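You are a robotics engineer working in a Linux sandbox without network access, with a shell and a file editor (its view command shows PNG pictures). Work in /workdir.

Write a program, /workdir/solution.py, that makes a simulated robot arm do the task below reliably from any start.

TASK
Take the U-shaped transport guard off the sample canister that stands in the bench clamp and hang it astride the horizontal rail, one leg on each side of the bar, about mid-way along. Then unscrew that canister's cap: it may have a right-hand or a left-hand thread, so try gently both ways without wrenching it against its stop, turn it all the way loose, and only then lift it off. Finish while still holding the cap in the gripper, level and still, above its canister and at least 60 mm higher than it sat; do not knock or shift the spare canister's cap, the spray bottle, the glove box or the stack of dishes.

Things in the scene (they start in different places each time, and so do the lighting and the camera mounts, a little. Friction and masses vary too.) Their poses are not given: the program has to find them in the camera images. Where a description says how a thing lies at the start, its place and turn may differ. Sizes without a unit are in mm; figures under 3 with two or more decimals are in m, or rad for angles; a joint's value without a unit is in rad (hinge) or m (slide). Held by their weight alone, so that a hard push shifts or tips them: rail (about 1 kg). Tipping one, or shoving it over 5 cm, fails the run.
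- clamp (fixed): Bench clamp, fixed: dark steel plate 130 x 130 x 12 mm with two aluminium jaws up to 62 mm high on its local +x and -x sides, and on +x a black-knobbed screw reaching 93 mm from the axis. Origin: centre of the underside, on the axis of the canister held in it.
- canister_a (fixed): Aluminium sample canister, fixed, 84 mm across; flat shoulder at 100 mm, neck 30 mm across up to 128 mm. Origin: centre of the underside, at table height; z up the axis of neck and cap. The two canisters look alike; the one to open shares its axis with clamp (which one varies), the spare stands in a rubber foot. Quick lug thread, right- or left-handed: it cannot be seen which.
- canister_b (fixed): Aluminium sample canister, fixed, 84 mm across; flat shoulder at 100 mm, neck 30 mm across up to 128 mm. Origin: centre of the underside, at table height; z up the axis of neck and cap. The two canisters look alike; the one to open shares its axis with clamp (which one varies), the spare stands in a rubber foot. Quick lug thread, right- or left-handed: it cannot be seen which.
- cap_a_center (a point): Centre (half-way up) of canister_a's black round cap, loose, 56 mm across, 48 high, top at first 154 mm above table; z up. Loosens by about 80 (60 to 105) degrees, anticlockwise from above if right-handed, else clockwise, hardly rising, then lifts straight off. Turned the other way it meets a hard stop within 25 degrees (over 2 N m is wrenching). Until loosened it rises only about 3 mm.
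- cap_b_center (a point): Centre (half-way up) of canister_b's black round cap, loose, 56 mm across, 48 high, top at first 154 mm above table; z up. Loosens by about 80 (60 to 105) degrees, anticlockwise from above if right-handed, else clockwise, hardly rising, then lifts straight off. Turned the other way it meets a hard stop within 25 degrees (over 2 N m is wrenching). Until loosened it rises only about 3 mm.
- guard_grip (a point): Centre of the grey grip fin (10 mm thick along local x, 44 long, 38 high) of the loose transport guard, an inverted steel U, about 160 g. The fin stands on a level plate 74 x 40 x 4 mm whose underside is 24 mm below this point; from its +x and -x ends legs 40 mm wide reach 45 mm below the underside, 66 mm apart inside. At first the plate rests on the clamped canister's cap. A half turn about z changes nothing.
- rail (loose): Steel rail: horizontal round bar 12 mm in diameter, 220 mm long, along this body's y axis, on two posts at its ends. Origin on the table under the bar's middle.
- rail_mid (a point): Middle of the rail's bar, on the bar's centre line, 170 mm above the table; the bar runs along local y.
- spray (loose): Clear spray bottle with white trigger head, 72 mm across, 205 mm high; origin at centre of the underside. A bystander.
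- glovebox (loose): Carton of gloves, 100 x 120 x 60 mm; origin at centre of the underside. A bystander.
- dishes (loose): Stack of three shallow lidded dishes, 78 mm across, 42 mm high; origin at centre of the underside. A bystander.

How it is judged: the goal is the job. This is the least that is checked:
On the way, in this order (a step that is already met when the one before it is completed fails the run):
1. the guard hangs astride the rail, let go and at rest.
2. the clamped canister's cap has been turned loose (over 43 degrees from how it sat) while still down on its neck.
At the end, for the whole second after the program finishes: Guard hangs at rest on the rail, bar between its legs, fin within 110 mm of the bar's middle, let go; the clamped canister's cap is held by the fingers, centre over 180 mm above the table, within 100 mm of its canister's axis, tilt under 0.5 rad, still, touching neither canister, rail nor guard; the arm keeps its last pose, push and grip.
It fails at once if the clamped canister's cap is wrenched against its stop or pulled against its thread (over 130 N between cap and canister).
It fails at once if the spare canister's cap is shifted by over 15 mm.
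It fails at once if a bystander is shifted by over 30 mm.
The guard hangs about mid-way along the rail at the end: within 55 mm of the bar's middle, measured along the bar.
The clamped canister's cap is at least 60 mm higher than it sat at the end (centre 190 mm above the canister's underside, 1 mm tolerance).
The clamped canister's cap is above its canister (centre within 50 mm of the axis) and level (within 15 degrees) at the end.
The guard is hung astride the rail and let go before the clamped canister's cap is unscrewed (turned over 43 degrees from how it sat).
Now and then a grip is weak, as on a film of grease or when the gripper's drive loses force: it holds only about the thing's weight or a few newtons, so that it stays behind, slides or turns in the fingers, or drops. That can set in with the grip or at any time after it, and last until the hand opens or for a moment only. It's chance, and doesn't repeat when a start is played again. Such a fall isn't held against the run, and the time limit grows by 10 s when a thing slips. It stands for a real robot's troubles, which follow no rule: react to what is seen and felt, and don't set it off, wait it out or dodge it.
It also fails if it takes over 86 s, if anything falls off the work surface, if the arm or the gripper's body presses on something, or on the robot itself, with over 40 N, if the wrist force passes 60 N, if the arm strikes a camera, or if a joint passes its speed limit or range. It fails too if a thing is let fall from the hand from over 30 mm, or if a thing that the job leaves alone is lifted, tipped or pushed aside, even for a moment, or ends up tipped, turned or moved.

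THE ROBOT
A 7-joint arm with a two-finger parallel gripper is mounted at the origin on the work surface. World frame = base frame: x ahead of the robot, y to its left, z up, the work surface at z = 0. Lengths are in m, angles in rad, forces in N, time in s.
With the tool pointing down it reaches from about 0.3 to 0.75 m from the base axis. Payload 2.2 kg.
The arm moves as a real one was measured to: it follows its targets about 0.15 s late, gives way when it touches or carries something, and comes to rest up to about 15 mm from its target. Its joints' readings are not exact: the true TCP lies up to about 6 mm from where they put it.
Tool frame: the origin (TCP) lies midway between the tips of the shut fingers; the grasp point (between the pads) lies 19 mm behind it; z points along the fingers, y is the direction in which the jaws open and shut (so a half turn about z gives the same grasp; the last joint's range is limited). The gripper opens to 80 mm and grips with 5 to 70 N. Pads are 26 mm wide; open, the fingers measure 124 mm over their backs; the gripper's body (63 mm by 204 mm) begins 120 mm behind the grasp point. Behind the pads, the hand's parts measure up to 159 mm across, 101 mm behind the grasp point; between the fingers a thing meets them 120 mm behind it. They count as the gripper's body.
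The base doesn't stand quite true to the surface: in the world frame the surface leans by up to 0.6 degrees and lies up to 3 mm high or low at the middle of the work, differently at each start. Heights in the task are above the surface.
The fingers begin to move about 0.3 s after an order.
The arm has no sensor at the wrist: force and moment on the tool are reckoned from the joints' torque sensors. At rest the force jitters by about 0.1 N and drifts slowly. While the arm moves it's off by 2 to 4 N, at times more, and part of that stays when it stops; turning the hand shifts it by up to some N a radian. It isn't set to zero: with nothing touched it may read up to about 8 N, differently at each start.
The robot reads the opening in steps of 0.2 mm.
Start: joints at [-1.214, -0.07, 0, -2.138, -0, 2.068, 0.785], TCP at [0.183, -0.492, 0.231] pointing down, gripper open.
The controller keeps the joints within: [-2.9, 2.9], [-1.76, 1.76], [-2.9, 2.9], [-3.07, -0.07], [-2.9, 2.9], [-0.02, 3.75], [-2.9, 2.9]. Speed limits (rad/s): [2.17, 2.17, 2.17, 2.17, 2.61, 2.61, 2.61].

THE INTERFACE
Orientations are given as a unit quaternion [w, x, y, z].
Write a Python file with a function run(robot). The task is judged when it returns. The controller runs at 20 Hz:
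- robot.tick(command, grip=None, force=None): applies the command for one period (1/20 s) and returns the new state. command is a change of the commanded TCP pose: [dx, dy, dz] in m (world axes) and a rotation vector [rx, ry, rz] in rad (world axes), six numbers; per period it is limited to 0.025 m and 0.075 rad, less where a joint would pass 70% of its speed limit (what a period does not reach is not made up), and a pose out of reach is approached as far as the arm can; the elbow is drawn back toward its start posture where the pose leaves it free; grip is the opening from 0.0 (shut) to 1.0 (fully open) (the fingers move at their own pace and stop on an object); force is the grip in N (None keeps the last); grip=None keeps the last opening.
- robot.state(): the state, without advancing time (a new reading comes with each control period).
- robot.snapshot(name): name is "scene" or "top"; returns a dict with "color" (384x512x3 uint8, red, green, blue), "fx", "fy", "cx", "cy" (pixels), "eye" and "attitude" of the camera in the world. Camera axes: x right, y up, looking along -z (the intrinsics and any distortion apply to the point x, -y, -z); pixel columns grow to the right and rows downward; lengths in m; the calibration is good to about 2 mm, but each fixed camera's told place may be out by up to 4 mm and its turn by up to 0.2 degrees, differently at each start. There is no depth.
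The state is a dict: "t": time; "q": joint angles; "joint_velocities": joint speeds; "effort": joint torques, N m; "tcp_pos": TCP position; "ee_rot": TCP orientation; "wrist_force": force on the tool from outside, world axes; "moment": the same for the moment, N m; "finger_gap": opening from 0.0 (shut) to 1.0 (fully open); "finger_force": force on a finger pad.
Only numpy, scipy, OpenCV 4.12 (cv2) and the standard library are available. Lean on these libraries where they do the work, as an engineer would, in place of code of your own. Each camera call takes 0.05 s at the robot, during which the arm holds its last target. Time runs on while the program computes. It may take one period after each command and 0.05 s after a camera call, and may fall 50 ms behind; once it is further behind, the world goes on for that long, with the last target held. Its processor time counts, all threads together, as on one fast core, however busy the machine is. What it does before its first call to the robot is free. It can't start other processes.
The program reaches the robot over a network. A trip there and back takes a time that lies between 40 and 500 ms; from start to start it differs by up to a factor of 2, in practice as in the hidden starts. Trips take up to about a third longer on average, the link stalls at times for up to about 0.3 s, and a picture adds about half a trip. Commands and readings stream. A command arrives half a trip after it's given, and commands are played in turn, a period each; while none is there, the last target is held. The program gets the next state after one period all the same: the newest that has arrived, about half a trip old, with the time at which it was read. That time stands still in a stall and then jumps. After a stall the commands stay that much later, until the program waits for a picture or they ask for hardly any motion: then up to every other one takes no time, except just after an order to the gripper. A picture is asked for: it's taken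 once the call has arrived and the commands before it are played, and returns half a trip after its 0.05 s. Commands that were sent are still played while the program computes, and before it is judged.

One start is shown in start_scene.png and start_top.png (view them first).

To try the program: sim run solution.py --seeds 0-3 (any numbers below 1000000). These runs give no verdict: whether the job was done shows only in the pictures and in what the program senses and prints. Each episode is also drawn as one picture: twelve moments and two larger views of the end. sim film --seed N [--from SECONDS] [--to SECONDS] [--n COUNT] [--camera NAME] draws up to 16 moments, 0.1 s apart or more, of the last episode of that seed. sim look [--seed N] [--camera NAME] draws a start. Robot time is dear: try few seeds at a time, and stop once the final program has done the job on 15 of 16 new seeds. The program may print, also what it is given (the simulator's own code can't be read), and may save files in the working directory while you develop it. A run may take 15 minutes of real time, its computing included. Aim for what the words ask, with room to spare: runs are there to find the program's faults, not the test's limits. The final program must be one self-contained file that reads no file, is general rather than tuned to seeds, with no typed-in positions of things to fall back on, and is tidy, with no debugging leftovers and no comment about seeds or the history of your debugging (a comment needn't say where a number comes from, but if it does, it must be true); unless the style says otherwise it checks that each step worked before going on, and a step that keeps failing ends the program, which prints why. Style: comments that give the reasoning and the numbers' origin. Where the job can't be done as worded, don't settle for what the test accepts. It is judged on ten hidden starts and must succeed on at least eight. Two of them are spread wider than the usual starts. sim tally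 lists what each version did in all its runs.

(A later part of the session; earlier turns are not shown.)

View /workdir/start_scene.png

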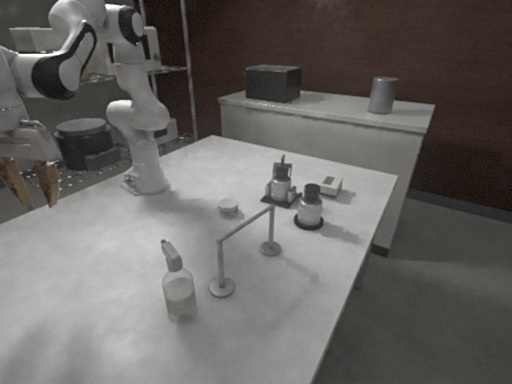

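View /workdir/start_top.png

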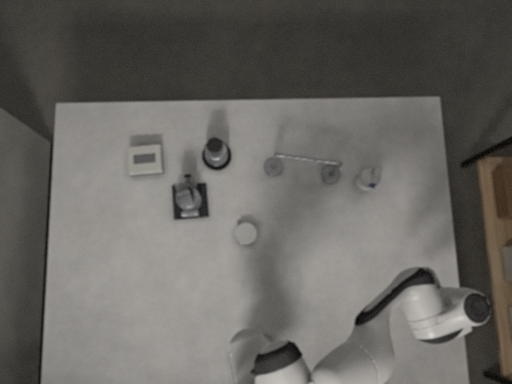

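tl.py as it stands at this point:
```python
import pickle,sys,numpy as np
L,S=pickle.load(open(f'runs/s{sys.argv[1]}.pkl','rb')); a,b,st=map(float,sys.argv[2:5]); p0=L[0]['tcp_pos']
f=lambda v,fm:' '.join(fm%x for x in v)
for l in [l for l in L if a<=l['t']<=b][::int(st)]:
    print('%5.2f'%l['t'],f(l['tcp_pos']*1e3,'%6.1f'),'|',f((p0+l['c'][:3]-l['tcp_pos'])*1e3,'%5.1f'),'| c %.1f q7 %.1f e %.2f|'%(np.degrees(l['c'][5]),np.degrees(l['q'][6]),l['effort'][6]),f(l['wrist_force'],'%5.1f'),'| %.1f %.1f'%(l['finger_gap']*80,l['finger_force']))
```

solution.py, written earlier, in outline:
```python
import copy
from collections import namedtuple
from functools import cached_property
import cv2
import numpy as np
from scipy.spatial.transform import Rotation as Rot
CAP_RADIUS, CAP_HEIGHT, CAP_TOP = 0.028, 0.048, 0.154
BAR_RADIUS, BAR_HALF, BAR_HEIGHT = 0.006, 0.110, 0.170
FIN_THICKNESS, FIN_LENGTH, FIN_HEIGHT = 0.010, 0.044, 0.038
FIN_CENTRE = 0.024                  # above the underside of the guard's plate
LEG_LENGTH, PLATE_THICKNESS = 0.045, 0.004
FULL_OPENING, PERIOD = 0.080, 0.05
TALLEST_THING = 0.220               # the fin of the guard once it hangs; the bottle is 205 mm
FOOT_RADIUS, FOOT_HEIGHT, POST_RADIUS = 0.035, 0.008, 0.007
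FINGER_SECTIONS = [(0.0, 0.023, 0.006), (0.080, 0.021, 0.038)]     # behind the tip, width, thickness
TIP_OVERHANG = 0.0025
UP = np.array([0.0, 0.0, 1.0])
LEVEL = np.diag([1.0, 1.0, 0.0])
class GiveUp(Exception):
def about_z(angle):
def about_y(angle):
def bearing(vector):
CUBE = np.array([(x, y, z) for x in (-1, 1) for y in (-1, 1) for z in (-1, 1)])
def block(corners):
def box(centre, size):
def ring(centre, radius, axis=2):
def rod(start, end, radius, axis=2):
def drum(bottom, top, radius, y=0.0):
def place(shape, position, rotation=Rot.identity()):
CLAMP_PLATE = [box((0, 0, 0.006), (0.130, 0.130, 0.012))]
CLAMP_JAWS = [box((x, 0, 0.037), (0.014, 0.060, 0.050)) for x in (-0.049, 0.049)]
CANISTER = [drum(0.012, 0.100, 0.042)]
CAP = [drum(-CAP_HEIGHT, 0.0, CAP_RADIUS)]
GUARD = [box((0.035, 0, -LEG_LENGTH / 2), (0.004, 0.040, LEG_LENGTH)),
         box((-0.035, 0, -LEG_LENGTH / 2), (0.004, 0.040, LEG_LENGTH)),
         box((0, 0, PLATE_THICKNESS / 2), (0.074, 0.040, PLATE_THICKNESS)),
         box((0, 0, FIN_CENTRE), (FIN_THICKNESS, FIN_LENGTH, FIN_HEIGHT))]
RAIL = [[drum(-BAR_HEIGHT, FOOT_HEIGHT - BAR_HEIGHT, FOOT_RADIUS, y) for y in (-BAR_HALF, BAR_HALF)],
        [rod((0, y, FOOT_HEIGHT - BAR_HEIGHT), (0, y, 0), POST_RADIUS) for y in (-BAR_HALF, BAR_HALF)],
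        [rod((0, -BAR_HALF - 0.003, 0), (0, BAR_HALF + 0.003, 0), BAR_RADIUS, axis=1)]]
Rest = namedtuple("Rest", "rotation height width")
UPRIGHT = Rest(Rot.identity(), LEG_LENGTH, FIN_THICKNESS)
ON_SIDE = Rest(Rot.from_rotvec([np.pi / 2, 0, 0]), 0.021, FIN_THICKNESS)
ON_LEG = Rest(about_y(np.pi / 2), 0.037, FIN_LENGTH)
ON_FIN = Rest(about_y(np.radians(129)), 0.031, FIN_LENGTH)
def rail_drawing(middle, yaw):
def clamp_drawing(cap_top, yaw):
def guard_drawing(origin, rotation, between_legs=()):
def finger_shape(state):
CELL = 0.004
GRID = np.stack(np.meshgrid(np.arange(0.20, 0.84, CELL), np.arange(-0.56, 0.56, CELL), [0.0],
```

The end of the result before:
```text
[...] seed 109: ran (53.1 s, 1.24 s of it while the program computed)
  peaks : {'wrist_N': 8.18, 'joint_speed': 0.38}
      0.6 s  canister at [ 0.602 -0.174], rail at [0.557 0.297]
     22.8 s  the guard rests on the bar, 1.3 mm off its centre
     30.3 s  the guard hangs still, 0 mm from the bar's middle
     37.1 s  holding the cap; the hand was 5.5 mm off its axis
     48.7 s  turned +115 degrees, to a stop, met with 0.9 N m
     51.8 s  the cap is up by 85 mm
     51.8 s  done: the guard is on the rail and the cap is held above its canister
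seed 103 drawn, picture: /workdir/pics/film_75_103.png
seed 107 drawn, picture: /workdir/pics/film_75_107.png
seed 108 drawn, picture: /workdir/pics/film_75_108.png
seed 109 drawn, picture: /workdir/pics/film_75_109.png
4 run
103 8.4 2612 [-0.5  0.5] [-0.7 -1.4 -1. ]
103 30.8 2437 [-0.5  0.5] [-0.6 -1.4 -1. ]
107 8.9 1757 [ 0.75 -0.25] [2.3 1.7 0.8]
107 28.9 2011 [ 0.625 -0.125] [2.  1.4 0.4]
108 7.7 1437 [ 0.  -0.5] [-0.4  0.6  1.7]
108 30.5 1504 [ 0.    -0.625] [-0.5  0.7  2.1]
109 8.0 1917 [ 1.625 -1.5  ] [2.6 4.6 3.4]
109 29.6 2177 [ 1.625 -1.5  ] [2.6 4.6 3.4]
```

```bash
cd /workdir && python3 tl.py 107 10.6 13.6 2; echo; python3 tl.py 109 10 13 2; python3 tl.py 107 30 34.4 4;echo; python3 tl.py 109 32.5 37.2 4
```

```text
10.60  500.7  122.5  200.9 |   5.3  -2.0 -12.5 | c 171.0 q7 -42.1 e -0.24|  -3.6   3.1   1.2 | 44.0 0.0
10.70  500.6  122.2  195.4 |   5.6  -1.7 -12.0 | c 171.0 q7 -42.1 e 0.00|  -2.2   3.1   2.3 | 44.0 0.0
10.80  500.9  122.1  190.3 |   5.5  -1.5 -11.9 | c 171.0 q7 -42.1 e 0.06|  -2.5   3.7   2.2 | 44.0 0.0
10.90  501.2  122.2  185.4 |   5.4  -1.4 -12.0 | c 171.0 q7 -42.1 e -0.09|  -3.1   3.3   2.8 | 44.0 0.0
11.00  501.5  122.2  180.5 |   5.3  -1.4 -11.4 | c 171.0 q7 -42.1 e 0.10|  -2.2   3.4   2.0 | 44.0 0.0
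11.10  501.7  122.3  175.6 |   5.1  -1.4  -9.8 | c 170.9 q7 -42.1 e 0.24|  -2.2   4.0   1.7 | 44.0 0.0
11.20  501.9  122.4  170.9 |   5.0  -1.4  -7.7 | c 170.9 q7 -42.1 e 0.39|  -2.0   4.5   1.2 | 44.0 0.0
11.30  502.1  122.6  167.1 |   4.7  -1.5  -5.9 | c 170.9 q7 -42.1 e 0.25|  -2.0   3.8  -0.1 | 44.0 0.0
11.39  502.3  122.7  164.7 |   4.5  -1.6  -5.3 | c 170.8 q7 -42.1 e 0.32|  -1.7   3.8   0.3 | 44.0 0.0
11.50  502.5  122.8  162.7 |   4.2  -1.6  -5.1 | c 170.8 q7 -42.1 e 0.22|  -1.8   3.4   0.9 | 44.0 0.0
11.60  502.4  122.8  161.2 |   4.1  -1.7  -5.3 | c 170.8 q7 -42.1 e 0.25|  -1.7   3.3   1.8 | 44.0 0.0
11.69  502.5  122.8  160.3 |   3.9  -1.7  -6.2 | c 170.7 q7 -42.1 e 0.41|  -2.6   3.6   5.6 | 44.0 2.0
11.79  502.5  122.8  160.2 |   3.9  -1.7  -2.1 | c 170.7 q7 -42.1 e 0.46|  -2.4   3.8   5.8 | 44.0 2.1
11.90  502.5  122.8  160.0 |   3.9  -1.7  -1.9 | c 170.7 q7 -42.1 e 0.40|  -2.9   3.3   7.5 | 44.0 3.0
12.00  502.6  122.9  160.2 |   3.8  -1.8  -2.1 | c 170.7 q7 -42.1 e 0.39|  -3.1   3.4   6.3 | 44.0 2.2
12.09  502.6  122.9  160.2 |   3.9  -1.8  -2.1 | c 170.7 q7 -42.1 e 0.40|  -3.2   3.4   6.4 | 44.0 2.3
12.20  502.6  122.9  160.2 |   3.9  -1.8  -2.1 | c 170.7 q7 -42.1 e 0.41|  -3.2   3.5   6.3 | 44.0 2.3
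12.30  502.6  122.8  160.2 |   3.8  -1.7  -2.1 | c 170.7 q7 -42.1 e 0.38|  -3.2   3.4   6.3 | 44.0 2.3
12.40  502.6  122.9  160.2 |   3.8  -1.8  -2.1 | c 170.7 q7 -42.1 e 0.37|  -2.6   3.6   6.0 | 43.0 2.2
12.49  502.8  122.9  160.2 |   3.7  -1.8  -2.1 | c 170.7 q7 -42.1 e 0.31|  -2.5   3.3   5.5 | 35.7 1.9
12.60  502.9  123.0  160.3 |   3.6  -1.9  -2.2 | c 170.7 q7 -42.1 e 0.28|  -2.4   3.3   5.2 | 25.1 1.7
12.69  503.0  123.0  160.3 |   3.4  -1.9  -2.2 | c 170.7 q7 -42.1 e 0.22|  -2.4   3.2   4.8 | 16.0 1.5
12.80  503.0  123.0  160.3 |   3.4  -1.9  -2.2 | c 170.7 q7 -42.1 e 0.25|  -2.1   3.2   4.5 | 8.1 40.5
12.90  503.0  123.0  160.3 |   3.4  -1.9  -2.2 | c 170.7 q7 -42.1 e 0.26|  -2.0   3.2   4.5 | 8.1 40.5
13.00  503.0  123.0  160.3 |   3.4  -1.9  -2.2 | c 170.7 q7 -42.1 e 0.27|  -2.1   3.1   4.6 | 8.1 40.5
13.10  503.0  123.0  160.3 |   3.3  -1.9  -1.6 | c 170.7 q7 -42.1 e 0.29|  -2.1   3.2   4.6 | 8.1 40.5
13.20  503.0  123.0  160.3 |   3.2  -2.0   0.3 | c 170.6 q7 -42.1 e 0.25|  -2.1   3.2   4.6 | 8.1 40.5
13.30  503.0  123.0  160.3 |   3.1  -2.0   3.4 | c 170.6 q7 -42.1 e 0.30|  -2.1   3.2   4.6 | 8.1 40.5
13.40  503.0  123.0  160.4 |   3.0  -2.0   7.4 | c 170.6 q7 -42.1 e 0.33|  -1.7   3.3   3.0 | 8.1 40.5
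13.50  503.1  123.0  160.5 |   2.9  -2.0  12.2 | c 170.5 q7 -42.1 e 0.31|  -2.0   3.3   0.5 | 7.9 40.4
13.60  503.7  123.2  161.5 |   2.1  -2.2  16.8 | c 170.5 q7 -42.1 e 0.22|  -2.5   3.2  -0.6 | 7.9 40.4

10.01  601.6 -174.5  172.1 |   4.1   1.3  -5.0 | c 128.9 q7 -31.2 e 0.20|   1.9  -0.2   0.0 | 44.0 0.0
10.11  601.8 -174.6  169.6 |   3.9   1.4  -4.3 | c 128.9 q7 -31.2 e 0.08|   2.5   0.2  -0.5 | 44.0 0.0
10.21  601.9 -174.6  167.9 |   3.8   1.4  -4.5 | c 128.9 q7 -31.2 e 0.04|   2.6   0.2  -1.3 | 44.0 0.0
10.30  601.9 -174.6  166.6 |   3.7   1.4  -4.9 | c 129.0 q7 -31.2 e 0.00|   2.7   0.3  -0.6 | 44.0 0.6
10.39  602.1 -174.6  166.3 |   3.4   1.5  -6.5 | c 129.0 q7 -31.2 e -0.07|   2.1   0.8   1.4 | 44.0 1.5
10.50  602.1 -174.6  166.2 |   3.4   1.4  -7.2 | c 129.0 q7 -31.2 e -0.15|   2.2   0.9   2.7 | 44.0 2.1
10.61  602.1 -174.6  166.1 |   3.3   1.4  -8.9 | c 129.0 q7 -31.2 e -0.16|   2.0   1.1   3.7 | 44.0 2.6
10.71  602.1 -174.7  166.0 |   3.3   1.5  -4.7 | c 129.0 q7 -31.2 e -0.12|   1.6   1.2   4.4 | 44.0 3.0
10.79  602.1 -174.6  165.9 |   3.3   1.5  -4.6 | c 129.0 q7 -31.2 e -0.13|   1.1   1.3   6.0 | 44.0 3.8
10.79  602.1 -174.6  165.9 |   3.3   1.5  -4.6 | c 129.0 q7 -31.2 e -0.13|   1.1   1.3   6.0 | 44.0 3.8
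11.01  602.1 -174.6  166.0 |   3.2   1.5  -4.7 | c 129.0 q7 -31.2 e -0.14|   1.0   1.3   5.0 | 44.0 3.2
11.11  602.1 -174.7  166.0 |   3.2   1.5  -4.7 | c 129.0 q7 -31.2 e -0.12|   1.1   1.3   5.0 | 44.0 3.4
11.21  602.1 -174.7  166.0 |   3.2   1.5  -4.7 | c 129.0 q7 -31.2 e -0.11|   1.2   1.1   5.0 | 44.0 3.3
11.31  602.1 -174.6  166.0 |   3.2   1.5  -4.7 | c 129.0 q7 -31.2 e -0.16|   1.3   1.2   5.1 | 44.0 3.4
11.41  602.1 -174.6  166.0 |   3.2   1.5  -4.7 | c 129.0 q7 -31.2 e -0.12|   1.3   1.1   5.3 | 44.0 3.4
11.51  602.1 -174.6  166.0 |   3.2   1.5  -4.7 | c 129.0 q7 -31.2 e -0.14|   1.3   1.1   5.3 | 44.0 3.4
11.60  603.0 -175.0  166.2 |   2.3   1.9  -5.0 | c 129.0 q7 -31.2 e -0.14|   3.5   0.1   1.0 | 39.9 1.6
11.71  603.5 -175.4  166.3 |   1.9   2.2  -5.0 | c 129.0 q7 -31.2 e -0.11|   3.0   0.2   0.7 | 30.0 1.6
11.80  603.5 -175.3  166.3 |   1.9   2.2  -5.0 | c 129.0 q7 -31.2 e -0.12|   3.0   0.2   0.8 | 21.1 1.6
11.90  603.5 -175.0  166.2 |   1.8   1.9  -4.9 | c 129.0 q7 -31.2 e -0.17|   2.5   0.5   2.3 | 11.2 2.6
12.01  603.5 -174.9  166.2 |   1.8   1.8  -4.9 | c 129.0 q7 -31.2 e -0.17|   3.0   0.2   1.9 | 8.1 40.9
12.11  603.5 -174.9  166.2 |   1.8   1.8  -4.9 | c 129.0 q7 -31.2 e -0.18|   2.9   0.1   2.1 | 8.1 40.9
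12.21  603.5 -174.9  166.2 |   1.8   1.8  -4.9 | c 129.0 q7 -31.2 e -0.18|   2.9   0.1   2.2 | 8.1 40.9
12.31  603.5 -174.9  166.1 |   1.6   1.9  -4.2 | c 129.1 q7 -31.2 e -0.16|   2.8   0.1   2.3 | 8.1 40.9
12.41  603.5 -174.9  166.2 |   1.3   1.9  -2.4 | c 129.2 q7 -31.2 e -0.16|   2.9   0.1   2.5 | 8.1 40.9
12.51  603.5 -175.0  166.2 |   1.0   2.0   0.7 | c 129.2 q7 -31.2 e -0.18|   2.9   0.1   2.5 | 8.1 40.9
12.61  603.5 -174.9  166.2 |   0.7   2.0   4.8 | c 129.3 q7 -31.2 e -0.22|   2.8   0.1   2.7 | 8.1 40.9
12.71  603.5 -174.9  166.2 |   0.4   2.1   9.7 | c 129.3 q7 -31.2 e -0.24|   3.1  -0.0   1.5 | 8.1 40.8
12.80  603.6 -174.9  166.3 |   0.1   2.1  15.1 | c 129.4 q7 -31.2 e -0.27|   3.2  -0.1  -1.0 | 8.1 40.7
12.91  603.7 -175.0  166.6 |  -0.4   2.3  20.7 | c 129.5 q7 -31.2 e -0.32|   3.2  -0.1  -4.0 | 8.1 40.6
13.00  604.8 -175.6  168.1 |  -1.8   2.9  25.1 | c 129.5 q7 -31.2 e -0.29|   2.7   0.1  -5.5 | 8.1 40.6
30.04  494.7  130.2  213.1 |   3.3  -3.7 -12.9 | c 128.9 q7 -8.5 e 0.67|  -1.1   4.8  -1.6 | 80.1 0.0
30.24  493.7  128.4  205.0 |   5.1  -4.3 -30.3 | c 117.7 q7 -3.8 e 1.05|   1.1   3.8   1.7 | 80.1 0.0
30.44  493.1  125.2  177.7 |   5.9  -2.0 -11.2 | c 114.1 q7 5.8 e 0.60|   0.6   4.7   0.5 | 80.1 0.0
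30.64  495.2  124.5  164.3 |   3.8  -1.3   2.2 | c 114.1 q7 11.2 e -0.08|  -1.3   3.9   0.7 | 80.1 0.0
30.84  495.9  124.8  164.5 |   5.3  -2.5   1.9 | c 113.8 q7 12.1 e -0.08|  -1.9   3.3   1.8 | 80.1 0.0
31.04  498.0  124.3  165.0 |   5.9  -3.3   1.4 | c 113.5 q7 12.6 e -0.15|  -2.0   3.7   1.2 | 80.1 0.0
31.23  500.8  123.1  165.7 |   4.7  -3.0   0.8 | c 113.4 q7 13.2 e -0.06|  -1.6   4.3   1.6 | 80.1 0.0
31.44  502.9  122.2  166.0 |   3.2  -2.6  -9.6 | c 113.4 q7 13.6 e -0.00|  -1.2   5.0   1.9 | 80.1 0.0
31.64  501.9  121.0  159.7 |   4.3  -1.5 -13.2 | c 113.4 q7 13.9 e 0.12|  -1.1   4.2   2.3 | 80.1 0.0
31.83  501.4  120.7  149.1 |   5.4  -0.9 -12.7 | c 113.4 q7 14.0 e -0.06|  -1.8   3.6   1.1 | 80.1 0.0
32.04  502.3  121.0  138.7 |   5.1  -0.9 -12.3 | c 113.5 q7 14.0 e -0.06|  -1.5   4.3   2.5 | 80.1 0.0
32.17  502.8  121.3  132.1 |   4.8  -0.9 -15.6 | c 113.5 q7 14.0 e -0.03|  -1.5   3.6   2.0 | 80.1 0.0
32.44  503.4  121.6  119.8 |   4.2  -1.2  -3.4 | c 113.5 q7 14.0 e -0.29|  -2.5   3.3   3.6 | 80.1 0.0
32.64  503.9  121.7  118.8 |   3.6  -1.4  -7.3 | c 113.5 q7 14.0 e -0.09|  -1.8   3.5   3.9 | 80.1 0.0
32.84  503.9  121.7  118.0 |   3.6  -1.4  -6.5 | c 113.5 q7 14.0 e -0.04|  -1.5   3.7   4.0 | 80.1 0.0
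33.04  503.4  121.6  113.0 |   4.1  -1.2  -1.7 | c 113.5 q7 14.1 e -0.13|  -2.0   3.8   1.9 | 80.1 0.0
33.23  503.8  121.7  112.2 |   3.7  -1.3  -0.9 | c 113.5 q7 14.1 e -0.22|  -2.2   4.1   1.8 | 80.1 0.0
33.38  503.8  121.7  112.2 |   3.6  -1.3  -0.9 | c 113.5 q7 14.1 e -0.21|  -2.2   4.1   1.9 | 80.1 0.0
33.63  502.8  123.4  111.8 |   4.6  -3.1  -0.6 | c 113.5 q7 14.1 e 0.06|  -9.5   8.0   8.0 | 66.9 4.4
33.84  500.2  129.8  111.7 |   7.2  -9.5  -0.5 | c 113.5 q7 14.6 e 0.07|  -7.9  11.5   3.9 | 53.3 20.0
34.04  500.2  129.9  111.7 |   3.6  -1.4  -0.4 | c 113.5 q7 14.6 e 0.06|  -7.5  10.3   4.6 | 53.3 20.0
34.24  500.2  129.8  111.7 |   3.6  -1.4  -0.5 | c 113.5 q7 14.6 e 0.06|  -7.5  10.4   4.7 | 53.3 20.0

32.54  606.2 -181.0  173.4 |   0.3   4.4   1.5 | c 103.9 q7 -8.0 e 0.73|  -0.8  -1.9  -2.1 | 80.1 0.0
32.73  607.0 -180.5  172.7 |  -1.6   5.0   2.2 | c 104.0 q7 -8.0 e 0.65|  -0.4  -2.0  -1.9 | 80.1 0.0
32.93  606.5 -179.7  172.6 |  -2.2   5.1   2.3 | c 104.1 q7 -8.0 e 0.45|   0.4  -1.5  -1.9 | 80.1 0.0
33.13  605.3 -178.8  172.9 |  -1.7   4.7  -7.9 | c 104.1 q7 -8.0 e 0.33|   0.7  -1.2  -2.6 | 80.1 0.0
33.33  603.6 -177.9  169.9 |  -0.3   4.0 -15.0 | c 104.1 q7 -8.0 e 0.28|   1.0  -1.8  -1.6 | 80.1 0.0
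33.53  600.2 -176.6  160.6 |   3.7   2.5 -15.7 | c 104.2 q7 -8.0 e 0.11|   1.7  -2.2  -1.4 | 80.1 0.0
33.73  598.9 -176.1  152.0 |   6.9   1.2 -17.1 | c 104.2 q7 -8.0 e 0.04|   2.0  -2.1  -1.4 | 80.1 0.0
33.94  600.0 -176.3  141.4 |   7.8   0.7 -16.5 | c 104.3 q7 -8.0 e 0.12|   1.4  -1.7  -0.7 | 80.1 0.0
34.13  601.9 -177.0  131.5 |   6.6   1.1 -11.6 | c 104.3 q7 -8.0 e 0.17|   1.0  -0.8  -1.3 | 80.1 0.0
34.33  603.6 -177.5  121.7 |   5.0   1.5  -1.7 | c 104.3 q7 -8.0 e -0.03|   2.2  -1.6  -0.5 | 80.1 0.0
34.54  604.4 -177.6  119.1 |   4.3   1.5   2.2 | c 104.3 q7 -8.0 e -0.16|   2.8  -1.4  -0.6 | 80.1 0.0
34.74  604.6 -177.5  119.1 |   3.9   1.2   4.0 | c 104.4 q7 -8.0 e -0.18|   3.1  -1.7  -0.5 | 80.1 0.0
34.93  604.7 -177.3  119.2 |   3.5   0.8   5.7 | c 104.4 q7 -8.0 e -0.17|   2.9  -1.9  -0.6 | 80.1 0.0
35.13  606.1 -177.6  120.5 |   1.7   0.8   6.0 | c 104.5 q7 -8.0 e -0.06|   2.4  -2.3  -1.4 | 80.1 0.0
35.34  607.4 -177.8  121.8 |  -0.6   0.9   5.8 | c 104.5 q7 -8.0 e -0.00|   2.1  -2.4  -1.9 | 80.1 0.0
35.54  607.9 -177.9  123.0 |  -2.5   0.8   5.1 | c 104.6 q7 -8.0 e -0.03|   2.2  -2.2  -2.0 | 80.1 0.0
35.74  608.2 -177.9  123.8 |  -4.4   0.8   4.4 | c 104.6 q7 -8.0 e -0.06|   2.4  -1.9  -2.4 | 80.1 0.0
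35.94  608.3 -177.8  124.0 |  -5.3   0.7   4.2 | c 104.6 q7 -8.0 e -0.03|   2.2  -1.9  -2.4 | 80.1 0.0
36.13  608.3 -177.8  124.0 |  -5.3   0.6   4.2 | c 104.6 q7 -8.0 e -0.06|   2.3  -1.9  -2.2 | 80.1 0.0
36.33  608.3 -177.7  123.9 |  -5.3   0.5   4.2 | c 104.6 q7 -8.0 e -0.03|   2.2  -1.9  -2.2 | 78.9 0.0
36.54  606.8 -175.6  123.9 |  -3.8  -1.6   4.2 | c 104.6 q7 -8.0 e -0.02|  -0.7   2.3  -0.2 | 60.4 2.5
36.73  605.5 -173.1  124.6 |  -2.6  -4.0   3.6 | c 104.6 q7 -8.0 e -0.08|   0.8   1.6  -2.7 | 53.3 20.0
36.93  605.5 -173.0  124.6 |  -5.3   0.7   3.6 | c 104.6 q7 -8.0 e -0.04|   0.7   1.0  -2.8 | 53.3 20.0
37.14  605.5 -172.5  124.4 |  -5.3   0.1   3.8 | c 105.4 q7 -8.0 e 0.07|   1.9  -2.3  -2.7 | 53.3 20.0
```

```bash
cd /workdir && cat > t20.py <<'E'
from solution import *
import pickle,sys
R=[]
for sd in sys.argv[1:]:
    L,S=pickle.load(open(f'runs/s{sd}.pkl','rb')); B=[View([S[k][1],S[k+1][1]]) for k in(0,2)]; c,cy=find_canister(B)
    d,s=[(d,s) for n,d,s in S[4:] if n=='scene' and s['finger_gap']>.95][0]
    row=[]
    for v,o,dr in ((B[0],c.seen[0],1),(View([d]),c.seen[0],0),(B[1],c.seen[1],1)):
        cc=v.project(o-.03*UP); W=64;K=8
        im=cv2.resize(cv2.getRectSubPix(v.colour,(W,W),tuple(cc)).astype(np.uint8),(W*K,W*K),interpolation=cv2.INTER_CUBIC)[...,::-1].copy()
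        im=np.uint8(255*(im/255)**.7)
        for so in (place(GUARD,o,about_z(c.yaw)) if dr else place(CAP,o)+place(CANISTER,o-CAP_TOP*UP)):
            p=((v.project(np.vstack(so))-cc)+W/2)*K
            cv2.polylines(im,[cv2.convexHull(np.int32(p))],True,(0,255,0))
        row.append(im)
    R.append(np.hstack(row))
cv2.imwrite('a.png',np.vstack(R))
E
python3 t20.py 107 9 37
```

View /workdir/a.png

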